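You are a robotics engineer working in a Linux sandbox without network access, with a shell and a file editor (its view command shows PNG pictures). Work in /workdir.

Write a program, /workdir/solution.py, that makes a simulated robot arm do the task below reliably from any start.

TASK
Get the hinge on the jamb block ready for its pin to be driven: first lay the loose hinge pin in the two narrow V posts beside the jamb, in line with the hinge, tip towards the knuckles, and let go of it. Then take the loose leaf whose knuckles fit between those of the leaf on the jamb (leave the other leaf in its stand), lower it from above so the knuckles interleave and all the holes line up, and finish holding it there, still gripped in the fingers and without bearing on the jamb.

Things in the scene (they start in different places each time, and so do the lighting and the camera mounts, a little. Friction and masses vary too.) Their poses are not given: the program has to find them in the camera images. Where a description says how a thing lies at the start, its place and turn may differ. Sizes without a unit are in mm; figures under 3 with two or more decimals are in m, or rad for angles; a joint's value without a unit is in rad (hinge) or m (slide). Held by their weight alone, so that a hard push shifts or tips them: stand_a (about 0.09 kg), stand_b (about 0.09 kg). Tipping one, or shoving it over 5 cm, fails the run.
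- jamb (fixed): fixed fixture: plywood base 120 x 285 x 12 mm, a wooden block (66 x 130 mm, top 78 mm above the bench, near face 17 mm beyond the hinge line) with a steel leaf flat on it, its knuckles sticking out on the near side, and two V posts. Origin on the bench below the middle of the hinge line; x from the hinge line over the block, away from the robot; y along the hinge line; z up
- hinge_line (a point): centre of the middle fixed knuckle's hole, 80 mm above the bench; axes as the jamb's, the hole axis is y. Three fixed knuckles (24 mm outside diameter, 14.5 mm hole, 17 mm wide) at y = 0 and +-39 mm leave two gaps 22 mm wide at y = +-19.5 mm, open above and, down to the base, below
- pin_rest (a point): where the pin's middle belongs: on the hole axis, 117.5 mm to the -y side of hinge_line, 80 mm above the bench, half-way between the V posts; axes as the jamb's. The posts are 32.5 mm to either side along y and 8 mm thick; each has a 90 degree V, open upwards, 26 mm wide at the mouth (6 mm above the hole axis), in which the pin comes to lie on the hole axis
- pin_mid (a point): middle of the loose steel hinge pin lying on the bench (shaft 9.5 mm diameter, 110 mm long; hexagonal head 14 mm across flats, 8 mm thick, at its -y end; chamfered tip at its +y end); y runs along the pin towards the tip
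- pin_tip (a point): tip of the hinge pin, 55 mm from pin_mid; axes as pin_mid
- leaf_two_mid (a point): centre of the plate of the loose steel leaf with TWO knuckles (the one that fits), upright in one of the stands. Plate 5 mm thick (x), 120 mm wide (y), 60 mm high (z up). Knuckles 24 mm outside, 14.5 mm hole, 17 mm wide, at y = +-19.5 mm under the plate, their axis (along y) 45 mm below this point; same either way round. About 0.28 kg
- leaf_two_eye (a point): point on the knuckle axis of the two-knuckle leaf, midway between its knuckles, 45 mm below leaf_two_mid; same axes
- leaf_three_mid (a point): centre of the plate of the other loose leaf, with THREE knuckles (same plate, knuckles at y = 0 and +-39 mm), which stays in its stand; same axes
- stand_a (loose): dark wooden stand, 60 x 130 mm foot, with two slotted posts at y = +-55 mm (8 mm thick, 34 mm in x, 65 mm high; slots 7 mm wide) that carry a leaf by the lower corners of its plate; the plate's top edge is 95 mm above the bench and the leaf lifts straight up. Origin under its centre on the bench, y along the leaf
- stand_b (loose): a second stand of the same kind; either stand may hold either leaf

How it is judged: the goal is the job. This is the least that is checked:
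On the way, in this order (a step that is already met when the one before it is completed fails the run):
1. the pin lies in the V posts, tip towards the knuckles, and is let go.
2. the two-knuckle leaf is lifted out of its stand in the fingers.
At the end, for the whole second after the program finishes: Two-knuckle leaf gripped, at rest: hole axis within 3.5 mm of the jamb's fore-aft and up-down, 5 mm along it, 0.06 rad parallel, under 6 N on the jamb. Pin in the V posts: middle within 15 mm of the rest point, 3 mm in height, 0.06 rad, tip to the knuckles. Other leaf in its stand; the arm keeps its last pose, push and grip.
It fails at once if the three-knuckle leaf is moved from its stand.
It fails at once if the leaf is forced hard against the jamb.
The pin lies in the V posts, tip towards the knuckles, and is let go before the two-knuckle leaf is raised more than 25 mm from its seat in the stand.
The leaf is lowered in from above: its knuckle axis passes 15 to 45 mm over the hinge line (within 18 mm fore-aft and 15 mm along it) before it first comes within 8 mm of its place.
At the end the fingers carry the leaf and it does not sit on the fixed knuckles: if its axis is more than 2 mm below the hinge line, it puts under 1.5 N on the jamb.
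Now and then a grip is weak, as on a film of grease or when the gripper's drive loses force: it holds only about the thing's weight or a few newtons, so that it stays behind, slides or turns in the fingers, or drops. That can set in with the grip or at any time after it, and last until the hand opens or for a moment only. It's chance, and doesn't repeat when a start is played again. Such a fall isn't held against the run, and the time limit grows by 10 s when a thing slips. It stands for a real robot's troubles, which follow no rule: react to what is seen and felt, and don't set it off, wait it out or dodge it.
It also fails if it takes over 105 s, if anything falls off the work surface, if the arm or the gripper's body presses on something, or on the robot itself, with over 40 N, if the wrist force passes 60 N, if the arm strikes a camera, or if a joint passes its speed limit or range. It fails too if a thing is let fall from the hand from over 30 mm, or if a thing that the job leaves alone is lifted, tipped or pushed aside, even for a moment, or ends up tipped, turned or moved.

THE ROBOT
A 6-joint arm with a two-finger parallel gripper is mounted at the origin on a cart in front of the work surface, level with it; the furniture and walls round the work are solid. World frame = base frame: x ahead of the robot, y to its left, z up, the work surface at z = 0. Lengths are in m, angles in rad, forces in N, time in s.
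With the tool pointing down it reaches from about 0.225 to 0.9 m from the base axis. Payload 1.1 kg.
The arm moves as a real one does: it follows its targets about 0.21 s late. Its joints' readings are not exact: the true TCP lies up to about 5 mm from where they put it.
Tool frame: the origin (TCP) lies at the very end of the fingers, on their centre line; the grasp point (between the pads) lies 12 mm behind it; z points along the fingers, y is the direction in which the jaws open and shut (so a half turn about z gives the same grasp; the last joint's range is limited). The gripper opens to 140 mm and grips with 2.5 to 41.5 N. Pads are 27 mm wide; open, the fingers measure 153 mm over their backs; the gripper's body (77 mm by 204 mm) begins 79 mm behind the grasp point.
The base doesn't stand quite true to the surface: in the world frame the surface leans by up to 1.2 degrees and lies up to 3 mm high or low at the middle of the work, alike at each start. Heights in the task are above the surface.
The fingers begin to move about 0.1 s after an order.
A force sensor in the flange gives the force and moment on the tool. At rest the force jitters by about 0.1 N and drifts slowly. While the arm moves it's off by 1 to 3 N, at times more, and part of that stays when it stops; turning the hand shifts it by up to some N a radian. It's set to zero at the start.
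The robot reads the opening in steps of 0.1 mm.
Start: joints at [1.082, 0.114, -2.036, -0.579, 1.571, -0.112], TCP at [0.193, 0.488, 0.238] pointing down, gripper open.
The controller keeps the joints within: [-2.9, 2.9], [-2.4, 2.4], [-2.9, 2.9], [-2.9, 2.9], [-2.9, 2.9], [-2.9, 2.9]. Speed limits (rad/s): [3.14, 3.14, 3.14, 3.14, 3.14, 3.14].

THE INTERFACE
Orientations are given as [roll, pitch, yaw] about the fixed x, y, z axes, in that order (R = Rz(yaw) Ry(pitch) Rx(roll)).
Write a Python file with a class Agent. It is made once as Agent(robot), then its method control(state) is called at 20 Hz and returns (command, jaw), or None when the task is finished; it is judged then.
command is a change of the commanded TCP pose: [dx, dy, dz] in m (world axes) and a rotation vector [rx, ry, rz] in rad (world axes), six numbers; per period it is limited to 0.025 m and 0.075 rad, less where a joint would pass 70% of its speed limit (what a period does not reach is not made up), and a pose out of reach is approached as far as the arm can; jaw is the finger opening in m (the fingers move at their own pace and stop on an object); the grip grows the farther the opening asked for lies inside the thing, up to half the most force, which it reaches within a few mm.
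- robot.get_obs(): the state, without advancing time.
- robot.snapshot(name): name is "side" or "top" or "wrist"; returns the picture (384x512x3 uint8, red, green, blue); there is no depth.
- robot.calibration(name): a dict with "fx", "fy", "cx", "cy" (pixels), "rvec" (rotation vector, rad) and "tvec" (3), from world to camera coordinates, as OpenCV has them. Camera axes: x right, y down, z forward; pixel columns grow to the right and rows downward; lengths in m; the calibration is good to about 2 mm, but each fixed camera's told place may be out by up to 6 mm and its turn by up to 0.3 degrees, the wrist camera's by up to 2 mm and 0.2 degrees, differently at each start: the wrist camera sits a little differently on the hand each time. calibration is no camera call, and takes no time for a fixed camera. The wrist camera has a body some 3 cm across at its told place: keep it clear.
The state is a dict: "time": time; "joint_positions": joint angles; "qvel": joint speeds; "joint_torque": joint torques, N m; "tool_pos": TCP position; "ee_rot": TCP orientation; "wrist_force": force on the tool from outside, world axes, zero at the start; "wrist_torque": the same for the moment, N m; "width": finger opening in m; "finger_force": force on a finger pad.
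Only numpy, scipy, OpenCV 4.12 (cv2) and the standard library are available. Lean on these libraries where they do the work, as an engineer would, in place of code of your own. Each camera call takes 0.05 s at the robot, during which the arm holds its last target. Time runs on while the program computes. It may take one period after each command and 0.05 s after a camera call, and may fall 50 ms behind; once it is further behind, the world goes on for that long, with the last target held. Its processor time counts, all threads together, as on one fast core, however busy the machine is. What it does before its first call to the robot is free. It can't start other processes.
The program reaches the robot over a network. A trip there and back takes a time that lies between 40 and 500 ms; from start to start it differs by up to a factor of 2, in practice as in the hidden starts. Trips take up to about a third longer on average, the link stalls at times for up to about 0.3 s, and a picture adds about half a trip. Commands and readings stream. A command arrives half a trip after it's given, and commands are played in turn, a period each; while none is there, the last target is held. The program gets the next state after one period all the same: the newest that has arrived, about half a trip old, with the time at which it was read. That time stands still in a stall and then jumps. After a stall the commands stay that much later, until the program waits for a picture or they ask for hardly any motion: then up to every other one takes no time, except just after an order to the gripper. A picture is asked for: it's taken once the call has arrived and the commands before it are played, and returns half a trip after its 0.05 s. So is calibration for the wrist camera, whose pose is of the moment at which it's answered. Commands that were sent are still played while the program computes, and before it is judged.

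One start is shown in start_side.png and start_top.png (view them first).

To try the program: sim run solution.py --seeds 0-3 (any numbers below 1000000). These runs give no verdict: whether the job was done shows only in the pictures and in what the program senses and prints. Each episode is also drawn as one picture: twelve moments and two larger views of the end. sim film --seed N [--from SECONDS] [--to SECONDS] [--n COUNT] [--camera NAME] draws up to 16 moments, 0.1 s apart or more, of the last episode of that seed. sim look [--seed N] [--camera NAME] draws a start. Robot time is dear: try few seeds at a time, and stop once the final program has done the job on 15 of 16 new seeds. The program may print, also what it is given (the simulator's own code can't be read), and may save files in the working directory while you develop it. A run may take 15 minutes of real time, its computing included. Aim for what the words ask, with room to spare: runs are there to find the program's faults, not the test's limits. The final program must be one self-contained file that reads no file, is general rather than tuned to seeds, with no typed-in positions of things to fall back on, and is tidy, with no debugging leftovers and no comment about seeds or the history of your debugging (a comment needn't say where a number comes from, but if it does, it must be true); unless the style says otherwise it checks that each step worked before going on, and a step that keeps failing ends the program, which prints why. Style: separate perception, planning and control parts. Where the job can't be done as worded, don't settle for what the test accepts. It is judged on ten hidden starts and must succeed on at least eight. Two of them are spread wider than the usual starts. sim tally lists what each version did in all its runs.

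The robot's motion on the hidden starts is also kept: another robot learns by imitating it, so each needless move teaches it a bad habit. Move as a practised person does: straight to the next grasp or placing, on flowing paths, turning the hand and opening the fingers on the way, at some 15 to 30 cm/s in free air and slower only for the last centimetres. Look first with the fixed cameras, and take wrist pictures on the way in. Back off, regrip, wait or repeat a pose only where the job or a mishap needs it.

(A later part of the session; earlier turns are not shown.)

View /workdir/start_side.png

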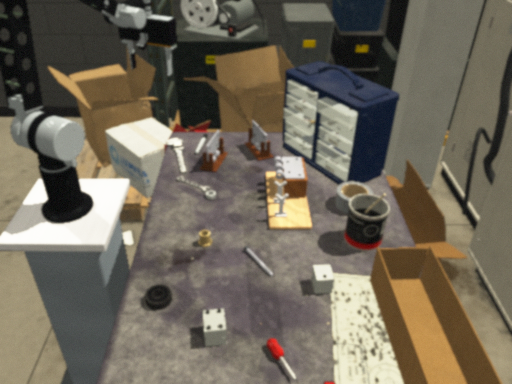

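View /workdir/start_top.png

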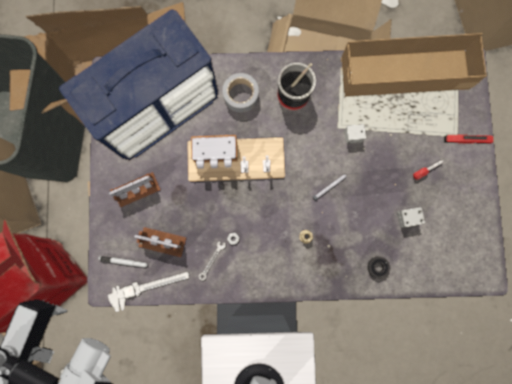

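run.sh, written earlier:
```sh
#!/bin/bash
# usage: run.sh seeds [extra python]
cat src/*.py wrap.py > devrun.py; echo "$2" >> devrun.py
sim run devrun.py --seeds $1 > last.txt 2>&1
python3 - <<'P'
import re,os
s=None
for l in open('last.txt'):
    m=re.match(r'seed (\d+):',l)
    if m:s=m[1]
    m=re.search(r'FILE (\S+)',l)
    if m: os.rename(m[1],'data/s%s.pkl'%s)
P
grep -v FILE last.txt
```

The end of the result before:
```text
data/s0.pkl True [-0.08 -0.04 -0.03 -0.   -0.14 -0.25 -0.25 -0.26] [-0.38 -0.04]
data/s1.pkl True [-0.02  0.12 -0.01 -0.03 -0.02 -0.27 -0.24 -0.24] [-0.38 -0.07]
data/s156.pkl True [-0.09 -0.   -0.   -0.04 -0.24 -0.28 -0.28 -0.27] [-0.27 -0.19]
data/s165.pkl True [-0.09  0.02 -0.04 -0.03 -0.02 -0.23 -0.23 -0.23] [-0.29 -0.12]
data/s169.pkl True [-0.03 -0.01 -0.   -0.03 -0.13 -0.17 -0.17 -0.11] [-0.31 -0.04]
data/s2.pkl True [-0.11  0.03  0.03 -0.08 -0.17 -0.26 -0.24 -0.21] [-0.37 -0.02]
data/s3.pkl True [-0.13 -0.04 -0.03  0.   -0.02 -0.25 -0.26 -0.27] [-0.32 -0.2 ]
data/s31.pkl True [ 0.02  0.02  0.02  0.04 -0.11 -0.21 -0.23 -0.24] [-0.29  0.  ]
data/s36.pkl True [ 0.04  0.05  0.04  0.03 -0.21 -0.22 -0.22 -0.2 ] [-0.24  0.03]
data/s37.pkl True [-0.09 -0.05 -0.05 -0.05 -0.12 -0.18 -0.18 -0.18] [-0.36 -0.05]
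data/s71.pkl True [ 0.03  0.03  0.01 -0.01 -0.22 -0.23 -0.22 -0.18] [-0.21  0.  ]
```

```bash
cd /workdir; python3 - <<'E'
s=open('src/3_top.py').read()
a=s.index("    shaft = np.array([change(y)")
s=s[:a]+'''    shaft_light, shaft_warmth = np.median([change(y) for y in (-15, -5, 5, 15)], axis=0)
    head_light = min(change(y)[0] for y in range(-72, -46, 2))
    return shaft_warmth < -0.06 and head_light < max(shaft_light, change(-44)[0]) - 0.1


'''
open('src/3_top.py','w').write(s)
E
./run.sh 200 "DUMP=1;INJECT=inject(PIN_THICKNESS,lambda a,k:k>40,.012,6)"
./run.sh 201 "DUMP=1;PROBE=1;INJECT=inject(PLATE_THICKNESS,lambda a,k:k>30,.00485,8)"
./run.sh 202 "DUMP=1;PROBE=1;INJECT=inject(PLATE_THICKNESS,lambda a,k:k>50 and a.target[2,3]<.135,.0052,4)"
```

```text
seed 200: ran (37.69 s, 1.62 s of it while the program computed)
  peaks (forces smoothed over 0.04 s; joint_speed as a share of its limit): {'wrist_N': 6.04, 'joint_speed': 0.39}
  printed:
    0.7 top pin=[ 554.  -228.7    6.    -0.9    0.5  -34.2] head=0.11 q 0.74 0.63
    leafgrip [452.7 339.4   4. ] [  0.   0. -10. 180.   0.  90.] gap 70
    5.9 pin pin=[ 554.  -223.7    1.2   -0.9    0.5  -34.3] d=[-2.8  4.2 -0.1] head=0.32 mount=[  81.6   19.7 -174. ] q 0.92 0.92
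    INJECT at 9.8 [ 466.  -100.7  115.5]
    12.3 top pin=[426.3 -85.    6.3  -1.1  -0.6  95.7] head=2.15 q 0.00 0.49
    Trouble with the pin: it slipped out of the fingers.
    15.1 pin pin=[425.1 -82.7  11.6  -1.1  -0.6  95.3] d=[ 2.5  0.8 -0.4] head=1.79 mount=[  81.6   19.7 -174. ] q 0.84 0.84
    21.1 posts jamb=[486.1  28.3  -0.8   0.7   0.3  -9.1] s=0.9 d=[ 0.1 -0.7  0.9 -2.6] err=[-0.1 -5.3 42.  -2.8 -0.  -0.3] lag=[-0.2 -0.  -0.2] Fz=-0.56 q 0.87 0.90
    26.9 check ok=1.0 q
    27.8 leaf stand=[455.  339.3   2.9   0.6   0.2   4.2] rel=[ 0.   0.1 65.  -0.  -0.  -0.1] q 0.96 0.96
    33.2 hinge jamb=[486.3  26.2  -1.2   0.8   0.5  -9. ] s=0.9 d=[ 0.  -0.1  0.3 -0.2] err=[-31.6   3.1  62.1  -0.2  -0.2  -0.1] lag=[-0.2  0.5 -0.4] Fz=-2.91 q 0.92 0.90
    36.1 hinge jamb=[486.2  26.5  -0.8   0.9   0.4  -8.9] s=0.94 d=[ 0.  -0.1  0.1 -0. ] err=[ 0.2 -0.1 -0.1 -0.1  0.2 -0.1] lag=[-0.2  0.1 -0.6] Fz=-3.07 q 0.88 0.94
    Done: the pin lies in the posts and the leaf is held in line with the hinge.
seed 200 drawn, picture: /workdir/pics/film_21_200.png
1 run
seed 201: ran (29.83 s, 1.15 s of it while the program computed)
  peaks (forces smoothed over 0.04 s; joint_speed as a share of its limit): {'wrist_N': 5.84, 'joint_speed': 0.34}
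  printed:
    0.7 top pin=[ 427.4 -207.6    6.    -1.8    0.3 -123. ] head=0.33 q 0.63 0.77
    leafgrip [469.8 211.   -8.8] [  0.   0. -10. 180.   0.  90.] gap 103
    5.7 pin pin=[ 424.9 -212.2    1.5   -1.8    0.3 -123.3] d=[ 5.2  0.5 -0.3] head=0.23 mount=[  81.9   19.6 -174. ] q 0.95 0.95
    11.9 posts jamb=[683.    0.   -1.8   0.7   0.1   2.8] s=0.71 d=[-0.1  0.9  0.9 -1. ] err=[ 1.8  7.1 42.7 -1.   0.1 -0. ] lag=[-0.2  0.1  0. ] Fz=0.13 q 0.96 0.71
    16.4 check ok=1.0 q
    17.1 leaf stand=[467.2 204.5   1.2   0.6   0.3  -8.8] rel=[-0.2  0.1 65.  -0.  -0.3  0. ] q 0.94 0.95
    INJECT at 20.5 [541.5 121.6 191.2]
    22.5 hinge jamb=[683.4  -0.9  -1.8   0.7   0.2   2.6] s=0.9 d=[ 0.  -0.5 -0.3 -0.2] err=[-31.    1.6  61.6  -0.3  -0.2   0.2] lag=[-0.2  0.5 -0. ] Fz=-2.13 q 0.91 0.90
    25.4 hinge jamb=[683.1  -0.5  -1.6   0.8   0.1   2.6] s=0.88 d=[0.  0.1 0.5 0.1] err=[0.5 0.1 0.8 0.  0.1 0. ] lag=[-0.   0.2 -0.3] Fz=-2.61 q 0.93 0.88
    Done: the pin lies in the posts and the leaf is held in line with the hinge.
    probe: contact after 3.5 mm
seed 201 drawn, picture: /workdir/pics/film_22_201.png
1 run
seed 202: ran (35.76 s, 1.72 s of it while the program computed)
  peaks (forces smoothed over 0.04 s; joint_speed as a share of its limit): {'wrist_N': 33.28, 'joint_speed': 0.41}
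  printed:
    0.7 top pin=[ 491.1 -271.3    5.9   -0.7   -0.3   50.1] head=0.05 q 0.63 0.70
    leafgrip [612.5 245.6  -7.6] [  0.    0.  -10.  180.  -11.5  90. ] gap 20
    6.0 pin pin=[ 483.7 -269.7    3.3   -0.7   -0.3   50.2] d=[-3.5  6.7  0.1] head=0.31 mount=[  83.4   20.1 -174. ] q 0.95 0.96
    11.2 posts jamb=[626.2  55.8   0.    0.9   0.3   5.7] s=0.92 d=[ 0.  -0.2  0.2  0.9] err=[ 6.7 -0.3 40.8  0.7 -0.2 -0. ] lag=[-0.1  0.1 -0.1] Fz=-0.95 q 0.89 0.92
    16.5 check ok=1.0 q
    17.2 leaf stand=[606.9 242.1   1.    0.6   0.3  -7.8] rel=[-0.1  0.1 65.1 -0.  -0.1  0. ] q 0.95 0.92
    22.4 hinge jamb=[628.2  53.6  -1.4   0.5   0.2   5.6] s=0.92 d=[ 0.  -0.3  0.5  0.2] err=[-31.8   2.8  63.9   0.5   0.    0.2] lag=[ 0.1  0.6 -0.2] Fz=-3.39 q 0.90 0.92
    INJECT at 23.2 [628.7  52.9 134.1]
    25.1 hinge jamb=[625.6  54.1  -1.    0.6   0.2   5.5] s=0.54 d=[  0.   -1.1 -22.7  -0.4] err=[ 4.7 -1.6 -2.7 -0.5 -0.   0. ] lag=[ 0.2  0.1 -1.8] Fz=-0.89 q 0.39 0.31
    30.3 hinge jamb=[628.1  54.   -0.6   0.6   0.    5.4] s=0.9 d=[ 0.   0.1  1.2 -0.1] err=[-2.2  0.6  1.  -0.1  0.2  0.1] lag=[-0.1  0.3 -0.5] Fz=-3.59 q 0.95 0.90
    31.8 hinge jamb=[628.1  53.8  -1.1   0.4  -0.1   5.5] s=0.93 d=[0.  0.  0.1 0.2] err=[ 0.2  0.6  1.   0.3  0.1 -0. ] lag=[ 0.   0.3 -0.4] Fz=-3.75 q 0.89 0.93
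    Done: the pin lies in the posts and the leaf is held in line with the hinge.
    probe: contact after 2.8 mm
seed 202 drawn, picture: /workdir/pics/film_23_202.png
1 run
```

```bash
cd /workdir; python3 lg.py 202 23.2 25.2 1 | cut -c1-130; cat > t10.py <<'E'
exec(open('dev2.py').read())
for f in sorted(glob.glob('data/s[0-9]*.pkl')):
  d=pickle.load(open(f,'rb'))
  for n in [n for n in d['notes'] if n['name']=='pin'][:2]:
    p=d['pics'][n['pic']];v=WristView(p['im'],d['wrist'],inv(n['tool'])@n['cam'],n['tool'],p['obs']['width'])
    b=Body(PIN,n['pin']);fl=b.at(b.pose@inv(PIN_ON_BENCH)@HALF_TURN@PIN_ON_BENCH);sp=(0.01, 0.01, 0.01, 0.002, 0.002, 0.05)
    (b1,q1),(b2,q2)=measure(v,b,[],0,sp),measure(v,fl,[],.018,sp)
    print(f,'%.2f %.2f  ev %.2f %.2f'%(q1,q2,head_evidence(v,b1.pose),head_evidence(v,b2.pose)),show(inv(b.pose)@b2.pose)[:3])
E
python3 t10.py
```

```text
[0.68, 6.01, 11.24, 16.52, 17.25, 22.35, 25.09, 30.27, 31.82]
23.22 [628.55  52.94 138.57] [602.26  50.83 172.04] F [-1.88 -0.03 -3.37] [-0.3  -0.03  0.02] w 4.9/0.0 ff 20.7
23.22 [628.67  52.95 136.03] [602.26  50.83 172.04] F [-1.88 -0.03 -3.37] [-0.3  -0.03  0.02] w 4.9/0.0 ff 20.7
23.22 [628.68  52.95 134.08] [602.26  50.83 172.04] F [-1.88 -0.03 -3.37] [-0.3  -0.03  0.02] w 4.9/0.0 ff 20.7
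23.36 [628.68  52.95 132.49] [608.98  51.35 166.72] F [-1.85 -0.52 -3.47] [-0.28 -0.05  0.01] w 4.9/0.0 ff 20.7
23.43 [628.68  52.95 130.99] [613.15  51.82 163.21] F [-1.57 -0.03 -2.94] [-0.28 -0.04  0.  ] w 4.9/0.0 ff 20.7
23.48 [628.68  52.95 129.49] [615.99  52.13 160.65] F [-1.36 -0.12 -2.31] [-0.28 -0.05  0.01] w 4.9/0.0 ff 20.7
23.50 [628.68  52.95 127.99] [616.89  52.22 159.76] F [-1.69 -0.42 -2.76] [-0.26 -0.09 -0.  ] w 4.9/0.0 ff 20.7
23.54 [628.68  52.95 126.49] [618.84  52.44 157.6 ] F [-1.57 -0.23 -3.11] [-0.29 -0.09  0.01] w 4.9/0.0 ff 20.7
23.59 [628.68  52.95 124.99] [620.49  52.65 155.4 ] F [-1.73 -0.22 -3.25] [-0.29 -0.06  0.02] w 4.9/0.0 ff 20.7
23.70 [628.68  52.95 123.49] [623.74  52.96 151.75] F [-1.31 -0.39 -2.64] [-0.28 -0.05  0.01] w 4.9/0.0 ff 20.7
23.73 [628.68  52.95 121.99] [624.79  53.03 150.34] F [-1.28 -0.36 -3.14] [-0.27 -0.05  0.02] w 4.9/0.0 ff 20.7
23.76 [628.68  52.95 120.49] [625.5   53.07 149.08] F [-1.19 -0.53 -3.35] [-0.27 -0.05  0.01] w 4.9/0.0 ff 20.7
23.81 [628.68  52.95 119.  ] [626.55  53.14 146.13] F [-1.72 -0.68 -2.09] [-0.27 -0.06  0.01] w 4.9/0.0 ff 20.7
23.90 [628.68  52.95 117.59] [627.92  53.22 140.65] F [-1.27 -0.75 -3.63] [-0.29 -0.03  0.01] w 4.9/0.0 ff 20.7
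23.95 [628.68  52.95 116.33] [629.07  53.21 138.82] F [-0.18 -0.55  0.06] [-0.15 -0.12 -0.01] w 5.0/0.0 ff 0.2
24.01 [628.68  52.95 115.3 ] [630.06  53.18 137.1 ] F [-0.92 -1.08  0.22] [-0.14 -0.02  0.  ] w 5.2/0.0 ff 0.0
24.06 [628.68  52.95 114.57] [630.31  53.12 135.44] F [-1.34  0.47  0.26] [-0.1  -0.04  0.02] w 5.2/0.0 ff 0.0
24.08 [628.68  52.95 114.12] [630.27  53.12 134.5 ] F [-1.19 -0.72  0.36] [-0.13 -0.02  0.01] w 5.2/0.0 ff 0.0
24.11 [630.13  53.2  129.05] [630.73  53.3  134.26] F [-3.58 -1.55 10.48] [0.03 0.49 0.08] w 4.9/0.0 ff 20.8
24.16 [630.73  53.3  135.26] [631.88  53.38 134.21] F [-5.42 -0.64 14.58] [0.39 1.24 0.18] w 5.0/0.0 ff 20.9
24.24 [630.73  53.3  135.26] [633.42  53.47 134.09] F [-7.08 -0.83 20.01] [0.53 1.5  0.2 ] w 5.3/0.0 ff 21.3
24.29 [630.73  53.3  135.26] [634.49  53.52 133.98] F [-6.94 -0.4  22.82] [0.67 1.47 0.21] w 5.5/0.0 ff 21.6
24.35 [630.73  53.3  135.26] [635.74  53.59 133.78] F [-6.43 -0.01 25.66] [0.81 1.39 0.19] w 5.8/0.0 ff 21.9
24.40 [630.73  53.3  135.26] [636.83  53.64 133.59] F [-5.13 -0.59 26.67] [0.87 0.97 0.12] w 6.0/0.0 ff 22.1
24.45 [630.73  53.3  135.26] [637.94  53.72 133.4 ] F [-5.24  0.16 28.87] [1.01 1.05 0.12] w 6.3/0.0 ff 22.5
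24.50 [630.73  53.3  135.26] [639.    53.77 133.17] F [-4.4  0.1 29.9] [1.08 0.9  0.09] w 6.6/0.0 ff 22.5
24.55 [630.72  53.3  135.25] [640.01  53.81 132.94] F [-3.47  0.14 31.87] [1.18 0.74 0.06] w 6.9/0.0 ff 22.9
data/s0.pkl 0.93 0.72  ev 0.31 -0.32 [0.45 1.47 8.  ]
data/s1.pkl 0.97 0.77  ev 0.43 -0.76 [-0.74 -7.68 -8.14]
data/s156.pkl 0.88 0.75  ev 0.19 -0.22 [ 0.91  2.2  10.39]
data/s165.pkl 0.93 0.73  ev 0.27 -0.35 [0.61 1.46 8.26]
data/s169.pkl 0.98 0.81  ev 0.77 -0.65 [  1.     3.82 -13.84]
data/s2.pkl 0.94 0.78  ev 0.57 -0.64 [ 0.31  2.83 -7.35]
data/s200.pkl 0.92 0.76  ev 0.32 -0.04 [ -0.6  -18.35  -5.6 ]
data/s200.pkl 0.61 0.64  ev 1.79 -1.70 [  1.34   3.68 -12.78]
data/s201.pkl 0.95 0.76  ev 0.23 -0.43 [-0.51 -7.51 -8.34]
data/s202.pkl 0.96 0.80  ev 0.31 -0.26 [ 0.66 -5.38 -9.74]
data/s3.pkl 0.95 0.75  ev 0.38 -0.37 [  1.02   3.47 -11.37]
data/s31.pkl 0.96 0.80  ev 0.62 -0.71 [  0.4    3.46 -12.46]
data/s36.pkl 0.95 0.75  ev 0.48 -0.43 [-0.71 -7.61 -8.8 ]
data/s37.pkl 0.97 0.78  ev 0.77 -0.80 [  1.02   4.07 -12.69]
data/s71.pkl 0.94 0.73  ev 0.45 -0.45 [0.64 1.03 7.64]
data/s71.pkl 0.95 0.76  ev 0.29 -0.69 [-0.82 -7.73 -9.06]
```

```bash
cd /workdir; python3 - <<'E'
s=open('src/4_wrist.py').read()
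a=s.index('def measure_pin');b=s.index('def measure_jamb')
s=s[:a]+'''def measure_pin(view, pin, jamb):
    """The pin lying under the hand, tried both ways round."""
    spread = (0.01, 0.01, 0.01, 0.002, 0.002, 0.05)
    first = measure(view, pin, [jamb], 0.018, spread)
    fits = first, measure(view, end_for_end(first[0]), [jamb], 0.009, spread)
    pin, support = max(fits, key=lambda fit: fit[1] + 0.2 * head_evidence(view, fit[0].pose))
    if support < 0.6:
        raise Mishap("it is not under the hand")
    return pin


'''+s[b:]
s=s.replace("shifts = span(doubt, 1.5 * MM)","shifts = span(doubt, 1.5 * MM)")
open('src/4_wrist.py','w').write(s)
s=open('src/3_top.py').read()
a=s.index('def head_first');b=s.index('def on_base_or_bench')
s=s[:a]+'''def end_for_end(pin):
    return pin.at(pin.pose @ inv(PIN_ON_BENCH) @ HALF_TURN @ PIN_ON_BENCH)


'''+s[b:]
s=s.replace("    return head_first(view, pin)","    return pin if head_evidence(view, pin.pose) >= 0 else end_for_end(pin)")
open('src/3_top.py','w').write(s)
s=open('src/6_ctl.py').read()
a=s.index('    def lower(');b=s.index('    def grip(')
s=s[:a]+'''    def lower(self, legs, limit=4.5):
        """Follow the legs down, but ease off at once if the wrist force changes by `limit` or the grip goes slack.

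        Returns how far above the end that happened, or 0."""
        at_rest, path = self.force, smooth_path(self.target, legs)
        for pose in path + path[-1:] * 3:
            slack = self.gripped_width is not None and self.state["finger_force"] < FIRM
            if slack or norm(self.force - at_rest) > limit:
                stop = self.pose
                while norm(way := raised(stop, 1 * MM)[:3, 3] - self.target[:3, 3]) > 0.1 * MM:
                    yield self.step(frame(way * min(1, 0.015 / norm(way))) @ self.target)
                return stop[2, 3] - path[-1][2, 3]
            yield self.step(pose)
        return 0

'''+s[b:]
s=s.replace('self.state["finger_force"] > 8:','self.state["finger_force"] > FIRM:')
s=s.replace('class Arm:','FIRM = 8    # N on a pad\n\n\nclass Arm:')
s=s.replace("""        yield from arm.lower(approach(grasp))
""","""        if (yield from arm.lower(approach(grasp))) > 8 * MM:
            raise Mishap("the fingers met something on the way down")
""")
s=s.replace("""        yield from arm.lower(approach(hand_for(raised(self.jamb.pose @ PIN_REST, 2.5 * MM), self.in_hand)))
""","""        if (yield from arm.lower(approach(hand_for(raised(self.jamb.pose @ PIN_REST, 2.5 * MM), self.in_hand)))) > 0.015:
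            raise Mishap("it did not get down to the posts")
""")
s=s.replace("if (yield from arm.lower(approach(leaf.pose @ grip.pose))):","if (yield from arm.lower(approach(leaf.pose @ grip.pose))) > 0:")
s=s.replace("            yield from arm.lower(legs)\n","            yield from arm.lower(legs, 3.0)\n")
open('src/6_ctl.py','w').write(s)
s=open('wrap.py').read()
s+='''
_low=Arm.lower
def _lower(s,*a,**k):
    f0=s.force;m=0;g=_low(s,*a,**k)
    while True:
        m=max(m,norm(s.force-f0))
        try: c=next(g)
        except StopIteration as e:
            print('   lower dF %.1f short %.1f'%(m,e.value*1e3));return e.value
        yield c
Arm.lower=_lower
'''
open('wrap.py','w').write(s)
E
./run.sh 203 "TRIES=1;DUMP=1;INJECT=inject(PLATE_THICKNESS,lambda a,k:k>16,.006,30)" | tail -7
./run.sh 204 "TRIES=1;DUMP=1;INJECT=inject(PLATE_THICKNESS,lambda a,k:k>34,.006,30)"| tail -7
./run.sh 205 "TRIES=1;DUMP=1;INJECT=inject(PLATE_THICKNESS,lambda a,k:k>75,.006,30)"| tail -7
```

```text
    leafgrip [536.4 417.5  20.3] [  0.   0. -10. 180.   0.  90.] gap 34
    6.4 pin pin=[ 456.8 -341.6   17.2   -1.1   -0.7   97.8] d=[-9.4 -5.1 -0.1] head=-0.0 mount=[  82.4   18.9 -175.2] q 0.80 0.76
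       lower dF 1.5 short 0.0
    Trouble with the pin: the fingers got no firm grip.
    Stopped: the pin step failed 1 times.
seed 203 drawn, picture: /workdir/pics/film_24_203.png
1 run
       lower dF 0.9 short 0.0
    INJECT at 20.8 [616.2  46.6 191.3]
    22.1 hinge jamb=[655.   29.7  -1.6   0.6   0.4  -7.6] s=0.37 d=[  0.  -24.7 -67.3   1.6] err=[-31.9 -20.3  -4.4   1.7   0.    0.1] lag=[-0.2  0.6 -0.3] Fz=0.99 q 0.17 0.16
    Trouble with the leaf: the wrist camera cannot make it out in the fingers.
    Stopped: the leaf step failed 1 times.
seed 204 drawn, picture: /workdir/pics/film_25_204.png
1 run
       lower dF 2.6 short 0.0
    27.4 hinge jamb=[512.1  31.6   0.1   0.7   0.2  -8.8] s=0.94 d=[ 0.  -1.5 -2.7 -0.2] err=[-0.5 -1.6 -3.  -0.2  0.1  0. ] lag=[-0.3  0.2 -1.1] Fz=-0.91 q 0.90 0.94
       lower dF 0.6 short 0.0
    Trouble with the leaf: it does not settle in line with the hinge.
    Stopped: the leaf step failed 1 times.
seed 205 drawn, picture: /workdir/pics/film_26_205.png
1 run
```

```bash
cd /workdir; wc -l src/*; cat src/0_head.py src/1_models.py src/2_fit.py src/3_top.py
```

```bash
cd /workdir; cat src/4_wrist.py src/5_plan.py
```

```bash
cd /workdir; cat src/6_ctl.py
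```

```bash
cd /workdir; cat run.sh wrap.py dev2.py ov2.py t10.py; ls data; sim tally
```

```text
   73 src/0_head.py
  148 src/1_models.py
  145 src/2_fit.py
  177 src/3_top.py
   82 src/4_wrist.py
  155 src/5_plan.py
  327 src/6_ctl.py
 1107 total
"""Lay the hinge pin in its V posts, then hold the two-knuckle leaf in line with the hinge on the jamb.

Perception   The overhead camera finds the things; the wrist camera measures each one on the way in, by
             fitting the edges of a model to the picture.
Planning     Grasps, placings and the smooth paths between them.
Control      Streams a path to the arm, watches grip and wrist force, and runs the job step by step.

Poses are 4x4 matrices. Lengths are in m, except in the models, which are drawn in mm.
"""
import contextlib
import itertools
from dataclasses import dataclass

import cv2
import numpy as np
from numpy.linalg import inv, norm
from scipy.spatial import ConvexHull
from scipy.spatial.transform import Rotation

MM = 1e-3
PERIOD = 0.05


class Mishap(Exception):
    """A step did not work; the message says why."""


# ======================================================================================================
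# Geometry
# ======================================================================================================

def frame(position=(0, 0, 0), rotvec=(0, 0, 0)):
    pose = np.eye(4)
    pose[:3, :3] = cv2.Rodrigues(np.array(rotvec, float))[0]
    pose[:3, 3] = position
    return pose


def twist(pose):
    """Position and rotation vector of a pose, as six numbers."""
    return np.r_[pose[:3, 3], Rotation.from_matrix(pose[:3, :3]).as_rotvec()]


def from_euler(position, angles):
    return frame(position, Rotation.from_euler("xyz", angles).as_rotvec())


def apply(pose, points):
    return np.asarray(points) @ pose[:3, :3].T + pose[:3, 3]


def raised(pose, height):
    return frame((0, 0, height)) @ pose


def span(half, step):
    """Values from -half to +half."""
    return np.arange(-round(half / step), round(half / step) + 1) * step


def grid(x=0, y=0, z=0, about_x=0, about_y=0, about_z=0):
    """Poses for all combinations of the given shifts and turns."""
    axes = np.meshgrid(x, y, z, about_x, about_y, about_z)
    values = np.stack(axes, axis=-1).reshape(-1, 6).astype(float)
    poses = np.tile(np.eye(4), (len(values), 1, 1))
    poses[:, :3, :3] = Rotation.from_rotvec(values[:, 3:]).as_matrix()
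    poses[:, :3, 3] = values[:, :3]
    return poses


HALF_TURN = frame(rotvec=(0, 0, np.pi))


# ======================================================================================================
# Models of the things and of the hand
# ======================================================================================================

# Rough looks of the materials against the bench: (log brightness, warmth = log red/blue).
BENCH, PLYWOOD, WOOD, STEEL = (0, 0), (0.7, 0.4), (-0.1, 0.8), (0.6, -0.05)
DARK_STEEL, BLACK, GREY = (-0.35, -0.1), (-1.5, 0), (0, -0.05)


class Model:
    """A rigid thing made of convex parts, each (corners, material), with points spread along its edges.

    Points on long edges are trusted less, as they share their error, and so are those on the soft edges of wood."""

    def __init__(self, parts, spacing=3 * MM):
        planes, looks, samples, self.part_starts = [], [], [], []
        for corners, material in parts:
            hull = ConvexHull(corners * MM)
            _, first, face = np.unique(hull.equations.round(6) + 0.0, axis=0, return_index=True, return_inverse=True)
            face = face.ravel() + len(planes)
            self.part_starts.append(len(planes))
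            planes += list(hull.equations[first])
            looks += [material] * len(first)
            for i, corner in zip(*np.nonzero(face[:, None] < face[hull.neighbors])):
                a, b = hull.points[np.delete(hull.simplices[i], corner)]
                count = max(1, round(norm(b - a) / spacing))
                step, faces = (b - a) / count, (face[i], face[hull.neighbors[i, corner]])
                trust = (0.3 if material in (PLYWOOD, WOOD) else 1) / (1 + norm(b - a) / 0.03)
                samples += [(a + step * (k + 0.5), step, faces, trust) for k in range(count)]
        self.planes, self.looks = np.array(planes), np.array(looks, float)
        self.points, self.steps, self.faces, self.trust = map(np.array, zip(*samples))
        self.rounded = np.prod(self.planes[self.faces, :3], axis=1).sum(axis=1) > 0.85


@dataclass(frozen=True)
class Body:
    """A model at a pose."""
    model: Model
    pose: np.ndarray

    @property
    def position(self):
        return self.pose[:3, 3]

    def at(self, pose):
        return Body(self.model, pose)

    def cast(self, origin, rays):
        """How far along each ray the body is first met (inf on a miss), and how it looks there."""
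        model, back = self.model, inv(self.pose)
        height = (model.planes @ np.r_[apply(back, origin), 1]).astype(np.float32)[:, None]
        slope = (model.planes[:, :3] @ back[:3, :3]).astype(np.float32) @ rays.T.astype(np.float32)
        with np.errstate(divide="ignore", invalid="ignore"):
            crossing = -height / slope
        entry = np.where(slope < 0, crossing, 0)
        near = np.maximum.reduceat(entry, model.part_starts)
        far = np.minimum.reduceat(np.where(slope < 0, np.inf, crossing), model.part_starts)
        first = np.where((near < far) & (near > 0), near, np.inf).min(axis=0)
        face = (entry == first).argmax(axis=0)
        upward = np.clip(model.planes[face, :3] @ self.pose[2, :3], 0, 1)
        return first, model.looks[face] + np.outer(upward - 1, (0.5, 0))

    def gap(self, other):
        """About how far the other body's edges are from this body; negative where they enter it."""
        heights = apply(inv(self.pose) @ other.pose, other.model.points) @ self.model.planes[:, :3].T
        return np.maximum.reduceat(heights + self.model.planes[:, 3], self.model.part_starts, axis=1).min()


def box(x, y, z):
    return np.array(list(itertools.product(x, y, z)), float)


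def prism(profile, y):
    """Corners of an (x, z) profile drawn out along y."""
    return np.array([(x, end, z) for x, z in profile for end in y], float)


def circle(radius, centre=(0, 0), sides=20):
    turn = np.linspace(0, 2 * np.pi, sides, endpoint=False)
    return np.c_[np.cos(turn), np.sin(turn)] * radius + centre


def leaf_parts(knuckles):
    """An upright leaf with its screw holes; the origin is the middle of the plate."""
    parts = [(np.r_[box((-2.5, 2.5), (-59.7, 59.7), (-29.9,)), box((-2.25, 2.25), (-59.7, 59.7), (29.7,))], STEEL)]
    for y in knuckles:
        ends = (y - 8.5, y + 8.5)
        parts += [(prism(circle(12, (0, -45)), ends), STEEL), (box((-2.5, 2.5), ends, (-35, -29)), STEEL)]
    for hole in ((-30, -15), (30, -15), (-45, 15), (45, 15)):
        parts.append((prism(circle(3.9, hole, 12), (-2.7, 2.7))[:, (1, 0, 2)], BLACK))
    return parts


def jamb_parts():
    """Base and block are drawn a little undersize, as their rounded edges make them look."""
    parts = [(box((-34.5, 83.7), (-201.4, 82), (0, 12)), PLYWOOD), (box((17.8, 81.5), (-64.5, 64.5), (12, 78)), WOOD)]
    parts += [(corners[:, ::-1] + (45, 0, 80), material) for corners, material in leaf_parts((-39, 0, 39))]
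    apex = 73.3
    for y in (-150, -85):
        ends = (y - 4, y + 4)
        parts += [(box((-16.7, 16.7), (y - 9.7, y + 9.7), (12, 16.5)), STEEL), (box((-6.5, 6.5), ends, (12, apex - 2)), STEEL)]
        for side in (1, -1):
            arm = np.array([(0, 0), (13.4, 13.4), (17.2, 9.6), (3.8, -3.8)]) * (side, 1) + (0, apex)
            parts.append((prism(arm, ends), STEEL))
    return parts


def stand_parts():
    post = (((-17, -3.5), (4, 64.6)), ((3.5, 17), (4, 64.6)), ((-4, 4), (4, 35)))
    return [(box((-30.2, 30.2), (-65.3, 65.3), (0, 4)), WOOD)] + [
        (box(x, y, z), WOOD) for y in ((-59, -51), (51, 59)) for x, z in post]


def pin_parts():
    shaft = np.r_[prism(circle(4.75, sides=16), (-55, 50)), prism(circle(2.4, sides=16), (55,))]
    return [(shaft, STEEL), (prism(circle(8.08, sides=6), (-63, -55)), DARK_STEEL)]


def pads_model(opening):
    half = opening / MM / 2
    return Model([(box((-12, 12), (side * half, side * (half + 2.6)), (-57, -3)), BLACK) for side in (1, -1)])


def hand_model(opening, body):
    """The fingers without their pads, and the boxes of the body, in the tool frame."""
    parts = [(box(*ranges), BLACK) for ranges in body]
    for side in (1, -1):
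        inner, tip, root, slide = side * (opening / MM / 2 + np.array([2.6, 6.5, 15, 46]))
        parts += [(np.r_[box((-13, 13), (inner, tip), (0,)), box((-16, 16), (inner, root), (-88,))], GREY),
                  (box((-17, 17), (inner, slide), (-95, -84)), GREY)]
    return Model(parts, 8 * MM)


BODY_IN_PICTURE = [((-38.5, 38.5), (-102, 102), (-150, -130)), ((-38.5, 20), (-102, 102), (-130, -95))]
BODY_AND_CAMERA = [((-38.5, 38.5), (-102, 102), (-175, -91)), ((61, 101), (-2, 38), (-195, -155))]

JAMB, STAND, PIN = Model(jamb_parts()), Model(stand_parts()), Model(pin_parts(), 1.5 * MM)
LEAF_TWO, LEAF_THREE = Model(leaf_parts((-19.5, 19.5)), 2 * MM), Model(leaf_parts((-39, 0, 39)), 2 * MM)

HINGE_LINE = frame((0, 0, 80 * MM))             # in the jamb's frame
PIN_REST = frame((0, -117.5 * MM, 80 * MM))     # in the jamb's frame
LEAF_SEAT = frame((0, 0, 65 * MM))              # in the stand's frame
LEAF_EYE = frame((0, 0, -45 * MM))              # in the leaf's frame
PIN_ON_BENCH = frame((0, 0, 6 * MM), (-0.022, 0, 0))    # the head props up one end
CABINET_HEIGHT = 0.29
PIN_THICKNESS, PLATE_THICKNESS, PLATE_WIDTH = 9.5 * MM, 5 * MM, 120 * MM


# ======================================================================================================
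# Perception: fitting a model to a picture
# ======================================================================================================

CUE_WEIGHTS = np.array([0.45, 1.0])     # shadows change brightness but hardly warmth


class View:
    """A picture and the camera that took it."""

    def __init__(self, picture, lens, pose):
        self.focal, self.centre = np.array([lens["fx"], lens["fy"]]), np.array([lens["cx"], lens["cy"]])
        self.size, self.pose = np.array(picture.shape[1::-1]), pose
        self.rgb = cv2.GaussianBlur(picture.astype(np.float32), (0, 0), 0.6)
        red, green, blue = cv2.split(cv2.log(self.rgb + 12))
        self.looks = cv2.merge([(red + green + blue) / 3, red - blue])

    @property
    def origin(self):
        return self.pose[:3, 3]

    def project(self, points):
        local = (points - self.origin) @ self.pose[:3, :3]
        return local[..., :2] / local[..., 2:] * self.focal + self.centre

    def rays(self, pixels):
        """World directions through the pixels, of unit depth."""
        return np.c_[(pixels - self.centre) / self.focal, np.ones(len(pixels))] @ self.pose[:3, :3].T

    def trace(self, pixels, bodies):
        """Depth and expected looks at the pixels."""
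        rays = self.rays(pixels)
        depth, looks = np.full(len(pixels), np.inf), np.full((len(pixels), 2), BENCH, float)
        for body in bodies:
            distance, seen = body.cast(self.origin, rays)
            nearer = distance < depth
            depth[nearer], looks[nearer] = distance[nearer], seen[nearer]
        return depth, looks

    def mean_looks(self, pose, x, y):
        """Mean looks over a patch (x and y ranges in mm) of the pose's xy plane."""
        points = np.dstack(np.meshgrid(np.linspace(*x, 7), np.linspace(*y, 7), 0)) * MM
        return sample(self.looks, self.project(apply(pose, points))).mean(axis=(0, 1))


def sample(image, pixels, how=cv2.INTER_LINEAR):
    """Image values at a 2-D array of pixel positions."""
    return cv2.remap(image, pixels.astype(np.float32), None, how, borderMode=cv2.BORDER_REPLICATE)


@dataclass
class Outline:
    """The edge points of a body that a view should show."""
    points: np.ndarray      # in the body's frame
    normals: np.ndarray     # across the edge in the picture, pointing off the body
    cue: np.ndarray         # scaled so that the expected change of looks along the normal gives 1
    length: np.ndarray      # pixels of edge that the point stands for
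    trust: np.ndarray
    rounded: np.ndarray     # whether it lies on the horizon of a round part


def outline(view, body, others):
    model, bodies, turn = body.model, [body, *others], body.pose[:3, :3].T
    facing = (model.planes @ np.r_[apply(inv(body.pose), view.origin), 1] > 0)[model.faces]
    index = np.flatnonzero((facing[:, 0] != facing[:, 1]) | (facing[:, 0] & ~model.rounded))
    world = apply(body.pose, model.points[index])
    pixels, depth = view.project(world), (world - view.origin) @ view.pose[:3, 2]
    visible = (depth > 0.02) & np.all((pixels > 4) & (pixels < view.size - 5), axis=1)
    visible[visible] = view.trace(pixels[visible], bodies)[0] > depth[visible] - 0.4 * MM
    index, world, pixels = index[visible], world[visible], pixels[visible]

    along = view.project(world + model.steps[index] @ turn) - pixels
    length = norm(along, axis=1) + 1e-9
    normals = along[:, ::-1] * (1, -1) / length[:, None]
    outward = view.project(world + model.planes[model.faces[index], :3].sum(axis=1) @ turn * MM) - pixels
    normals[(outward * normals).sum(axis=1) < 0] *= -1

    outside, inside = np.split(view.trace(np.r_[pixels + 1.5 * normals, pixels - 1.5 * normals], bodies)[1], 2)
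    change = (outside - inside) * CUE_WEIGHTS
    contrast = norm(change, axis=1)
    keep = (contrast > 0.14) & (length > 0.3)
    cue = change[keep] * CUE_WEIGHTS / contrast[keep, None] ** 2
    index = index[keep]
    return Outline(model.points[index], normals[keep], cue, length[keep], model.trust[index], model.rounded[index])


def find_edges(view, edges, pixels, reach):
    """Offset along each normal to the edge in the picture that best fits the cue, and how well it fits."""
    steps = np.arange(-reach - 2, reach + 2.1, 0.5)
    line = pixels[:, None] + steps[:, None] * edges.normals[:, None]
    rgb, looks, steps = sample(view.rgb, line, cv2.INTER_CUBIC), sample(view.looks, line), steps[4:-4]
    slope = norm(rgb[:, 2:] - rgb[:, :-2], axis=2)
    before, here, after = slope[:, 2:-4], slope[:, 3:-3], slope[:, 4:-2]
    match = np.einsum("nsk,nk->ns", looks[:, 7:-1] - looks[:, 1:-7], edges.cue)
    match = np.minimum(match / 0.8, 1) * ((here >= before) & (here > after))
    best = np.arange(len(pixels)), np.argmax(match * np.exp(-0.5 * (steps / reach) ** 2), axis=1)
    bend = np.minimum(before[best] - 2 * here[best] + after[best], -1e-6)
    offset = steps[best[1]] + np.clip(0.25 * (before[best] - after[best]) / bend, -0.5, 0.5)
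    return offset, np.where(match[best] > 0.2, match[best], 0)


def search(view, body, others, moves):
    """The body after that one of the moves (in its own frame) which best lays its outline on the picture."""
    edges = outline(view, body, others)
    if not len(edges.points):
        return body
    some, poses = slice(None, None, max(1, len(edges.points) // 150)), body.pose @ moves
    pixels = view.project(edges.points[some] @ poses[:, :3, :3].transpose(0, 2, 1) + poses[:, None, :3, 3])
    across = 2 * edges.normals[some]
    change = sample(view.looks, pixels + across) - sample(view.looks, pixels - across)
    score = np.clip(np.einsum("mnk,nk->mn", change, edges.cue[some]), -0.3, 0.7) @ edges.length[some]
    return body.at(poses[np.argmax(score)])


def refine(view, body, others, prior, spread, reaches=(4, 2.5, 1.5)):
    """Fit the body's pose to the picture's edges, within about `spread` (six numbers) of the pose `prior`.

    Shading moves the edges of round parts inwards, so a seventh unknown lets those edges shift together.
    Returns the fitted body and its support: the share of its outline that the picture bears out."""
    sigma, nudge = np.r_[spread, 1.0], 1e-5
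    for reach in reaches:
        edges = outline(view, body, others)
        if len(edges.points) < 8:
            return body, 0.0
        pixels = view.project(apply(body.pose, edges.points))
        offset, match = find_edges(view, edges, pixels, reach)
        nudged = [view.project(apply(body.pose @ frame(*np.split(axis, 2)), edges.points)) for axis in np.eye(6) * nudge]
        jacobian = np.c_[((nudged - pixels) * edges.normals).sum(axis=2).T / nudge, edges.rounded] * sigma
        drift, step = np.r_[twist(inv(prior) @ body.pose), 0] / sigma, np.zeros(7)
        for _ in range(6):
            weight = np.sqrt(match * edges.length * edges.trust) / np.hypot(1, 3 * (jacobian @ step - offset) / reach)
            step = np.linalg.lstsq(np.r_[jacobian * weight[:, None], np.eye(7)], np.r_[offset * weight, -drift])[0]
        body = body.at(body.pose @ frame(*np.split((step * sigma)[:6], 2)))
    return body, np.average((match > 0) & (abs(jacobian @ step - offset) < 1), weights=edges.length)


def material_mismatch(view, body, others):
    """How far the warmth in the picture is from what the bodies should show, around the body's knuckles."""
    points = np.dstack(np.meshgrid(span(10 * MM, 2 * MM), span(48 * MM, 2 * MM), LEAF_EYE[2, 3]))
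    pixels = view.project(apply(body.pose, points))
    expected = view.trace(pixels.reshape(-1, 2), [body, *others])[1][:, 1]
    seen = sample(view.looks, pixels)[..., 1].ravel()
    return 1 - np.corrcoef(expected + 1e-9 * seen, seen)[0, 1]


# ======================================================================================================
# Perception: finding the things with the overhead camera
# ======================================================================================================

BENCH_LEAN = (0.011, 0.004, 0)      # the bench's lean against the arm's base, measured with the wrist camera
FLAT_ON_BENCH = (0.01, 0.01, 0.001, 0.002, 0.002, 0.1)


class BenchMap:
    """The overhead picture redrawn on a level plane over the arm's reach; columns run along x, rows along y."""
    CORNER, SIZE = np.array([0.2, -0.7]), np.array([0.7, 1.4])

    def __init__(self, view, height, cell):
        self.cell, self.height = cell, height
        pixels = view.project(self.point(np.dstack(np.meshgrid(*map(np.arange, (self.SIZE / cell).round())))))
        self.rgb, self.looks = sample(view.rgb, pixels), sample(view.looks, pixels)
        self.in_view = cv2.inRange(pixels, (0, 0), view.size.astype(float)) > 0
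        self.bench_looks = np.median(self.looks[self.in_view][::7], axis=0)

    def point(self, cells):
        return np.insert(self.CORNER + np.asarray(cells) * self.cell, 2, self.height, axis=-1)

    def shifted(self, image, offset):
        shift = np.c_[np.eye(2), np.round(offset * MM / self.cell)]
        return cv2.warpAffine(image, shift, image.shape[::-1], flags=cv2.INTER_NEAREST, borderMode=cv2.BORDER_REPLICATE)

    def match(self, mask, patches, yaw):
        """Correlation of a mask with a turned template of weighted rectangles (x range, y range in mm, weight)."""
        radius = max(np.hypot(max(np.abs(x)), max(np.abs(y))) for x, y, _ in patches)
        local = np.dstack(np.meshgrid(*[span(radius, self.cell / MM)] * 2)) @ frame(rotvec=(0, 0, yaw))[:2, :2]
        template = np.zeros(local.shape[:2], np.float32)
        for x, y, weight in patches:
            template[cv2.inRange(local, (x[0], y[0]), (x[1], y[1])) > 0] = weight
        return cv2.filter2D(mask, -1, template / template[template > 0].sum())

    def peaks(self, score_at, yaws, count, apart):
        """The poses on the bench, with their scores, at which score_at(yaw) is highest."""
        scores = np.array([score_at(yaw) for yaw in yaws])
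        best, found = scores.max(axis=0), []
        for _ in range(count):
            _, score, _, (column, row) = cv2.minMaxLoc(best)
            x, y, _ = self.point((column, row))
            yaw = yaws[scores[:, row, column].argmax()]
            found.append((frame((x, y, 0), BENCH_LEAN) @ frame(rotvec=(0, 0, yaw)), score))
            cv2.circle(best, (column, row), int(apart / self.cell), -9, -1)
        return found


def ramp(values, low, high):
    return np.clip((values - low) / (high - low), 0, 1)


def wood_masks(chart):
    """Where the map shows plywood and where dark wood, judged against the bench's own colour."""
    red, green, blue = cv2.split(cv2.log(chart.rgb + 12))
    redness, yellowness = (tint - np.median(tint) for tint in (red - green, green - blue))
    return (ramp(yellowness, 0.06, 0.14) * ramp(redness, 0.25, 0.15),
            ramp(yellowness, 0.03, 0.1) * ramp(redness - 0.5 * yellowness, 0.04, 0.13) * ramp(redness, 0.8, 0.6))


def settle_on_bench(view, body, others=()):
    """Fit a body that stands on the bench near where it is given."""
    body = search(view, body, others, grid(span(0.009, 0.003), span(0.009, 0.003), about_z=span(0.09, 0.03)))
    return refine(view, body, others, body.pose, FLAT_ON_BENCH, (2, 1.5))


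def find_jamb(view):
    chart = BenchMap(view, 10 * MM, 8 * MM)
    plywood = wood_masks(chart)[0]
    patches = [((-54, 106), (-222, 102), -1), ((-34, 86), (-202, 82), 1), ((-12, 95), (-72, 72), 0), ((25, 75), (-50, 50), -1)]
    (pose, score), = chart.peaks(lambda yaw: chart.match(plywood, patches, yaw), span(np.pi / 2, 0.07), 1, 0.1)
    if score < 0.35:
        raise Mishap("the jamb is not to be seen from above")
    return settle_on_bench(view, Body(JAMB, pose))[0]


def find_stands(view):
    """The two stands, first the one whose leaf has two knuckles. Dark wood counts only if knuckles show against it."""
    chart = BenchMap(view, 10 * MM, 5 * MM)
    dark_wood = wood_masks(chart)[1]
    patches = [((-48, 48), (-83, 83), -1), ((-33, 33), (-68, 68), 0), ((-30, 30), (-65, 65), 1)]
    rivals = []
    for pose, score in chart.peaks(lambda yaw: chart.match(dark_wood, patches, yaw), span(np.pi / 2, 0.13), 4, 0.06):
        stand = Body(STAND, pose)
        for _ in range(2):
            stand, _ = settle_on_bench(view, stand, [Body(LEAF_TWO, stand.pose @ LEAF_SEAT)])
        rivals.append((stand, score, two_knuckle_evidence(view, stand.pose @ LEAF_SEAT, [stand])))
        if len(rivals) == 2 and rivals[0][2] * rivals[1][2] < -0.3:
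            break
    two, three = (max(rivals, key=lambda rival: rival[1] + sign * rival[2]) for sign in (1, -1))
    if two[2] <= 0 or three[2] >= 0:
        raise Mishap("the two leaves in their stands are not to be seen from above")
    return [two[0], three[0]]


def find_cabinet(view):
    """The tall drawer cabinet, from its blue top: a list with one body, or none."""
    brightness, warmth = cv2.split(view.looks - BenchMap(view, 0, 0.01).bench_looks)
    blue = cv2.medianBlur(np.uint8((warmth < -0.25) & (brightness < 0)), 5)
    blue = cv2.morphologyEx(blue, cv2.MORPH_OPEN, cv2.getStructuringElement(cv2.MORPH_ELLIPSE, (15, 15)))
    contours = cv2.findContours(blue, cv2.RETR_EXTERNAL, cv2.CHAIN_APPROX_SIMPLE)[0]
    if not contours:
        return []
    rays = view.rays(max(contours, key=cv2.contourArea)[:, 0])
    top = view.origin + rays * (CABINET_HEIGHT - view.origin[2]) / rays[:, 2:]
    footprint = cv2.boxPoints(cv2.minAreaRect(np.float32(top[:, :2] / MM)))
    corners = np.array([(x, y, z) for x, y in footprint for z in (0, CABINET_HEIGHT / MM)], float)
    return [Body(Model([(corners, BLACK)], 8 * MM), np.eye(4))]


def two_knuckle_evidence(view, leaf_pose, others):
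    """Positive if the leaf at this pose shows two knuckles, negative if three."""
    two, three = (material_mismatch(view, Body(model, leaf_pose), others) for model in (LEAF_TWO, LEAF_THREE))
    return three - two


def head_evidence(view, pose):
    """Positive if the dark, cool head is at the -y end of a pin at this pose, negative if at the +y end."""
    def darkness(end):
        head = view.mean_looks(end, (-5, 5), (-62, -57))
        beside = [view.mean_looks(end, x, (-66, -54)) for x in ((-16, -11), (11, 16))]
        around = np.median(beside + [view.mean_looks(end, (-6, 6), (-73, -68))], axis=0)
        return (around - head) @ (1, 4)
    return darkness(pose) - darkness(pose @ HALF_TURN)


def end_for_end(pin):
    return pin.at(pin.pose @ inv(PIN_ON_BENCH) @ HALF_TURN @ PIN_ON_BENCH)


def on_base_or_bench(pose, jamb):
    """A pose on the bench, raised onto the jamb's base if it is within that."""
    x, y, _ = apply(inv(jamb.pose), pose[:3, 3]) / MM
    return raised(pose, 12 * MM) if -35 < x < 85 and -202 < y < 82 else pose


def overhang(view, pose):
    """How much something stands out from the bench just beyond either end of a pin at this pose."""
    beyond = (-76, -67)
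    return max(abs(view.mean_looks(end, (-3, 3), beyond)[0]
                   - np.mean([view.mean_looks(end, x, beyond)[0] for x in ((-17, -13), (13, 17))]))
               for end in (pose, pose @ HALF_TURN))


def find_pin(view, jamb, stands):
    """The loose pin: a bright, colourless bar of the right size that, unlike a pen or a tool, has nothing on its ends."""
    chart = BenchMap(view, PIN_ON_BENCH[2, 3], 2.5 * MM)
    brightness, warmth = cv2.split(chart.looks - chart.bench_looks)
    light = cv2.GaussianBlur(brightness - 1.5 * np.maximum(warmth, 0), (0, 0), 0.7)

    def score_at(yaw):
        across, along = frame(rotvec=(0, 0, yaw))[:2, :2].T
        ridge = light - np.maximum(np.maximum(chart.shifted(light, 11 * across), chart.shifted(light, -11 * across)), -0.3)
        shaft = np.array([chart.shifted(ridge, distance * along) for distance in span(48, 12)])
        beyond = np.maximum(chart.shifted(ridge, 70 * along), chart.shifted(ridge, -70 * along))
        return (shaft.min(axis=0) + 0.3 * shaft.mean(axis=0) - np.maximum(beyond, 0)) * chart.in_view

    rivals = []
    for pose, score in chart.peaks(score_at, np.arange(0, np.pi, np.pi / 40), 7, 0.04):
        if all(norm((pose - stand.pose)[:2, 3]) > 0.05 for stand in stands):
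            pin, support = settle_on_bench(view, Body(PIN, on_base_or_bench(pose, jamb) @ PIN_ON_BENCH), [jamb])
            rivals.append((min(score, 0.35) + support - 2 * max(0, overhang(view, pin.pose) - 0.12), pin))
    merit, pin = max(rivals, key=lambda rival: rival[0], default=(0, None))
    if merit < 0.8:
        raise Mishap("the pin is not to be seen")
    return pin if head_evidence(view, pin.pose) >= 0 else end_for_end(pin)


def pin_lies_in_posts(view, earlier, jamb):
    """Whether, since the earlier view, steel has come to lie on the hole axis, with a dark head at the outer end."""
    def change(y):
        return np.subtract(*(one.mean_looks(jamb.pose @ PIN_REST, (-2, 2), (y - 2, y + 2)) for one in (view, earlier)))
    shaft_light, shaft_warmth = np.median([change(y) for y in (-15, -5, 5, 15)], axis=0)
    head_light = min(change(y)[0] for y in range(-72, -46, 2))
    return shaft_warmth < -0.06 and head_light < max(shaft_light, change(-44)[0]) - 0.1
```

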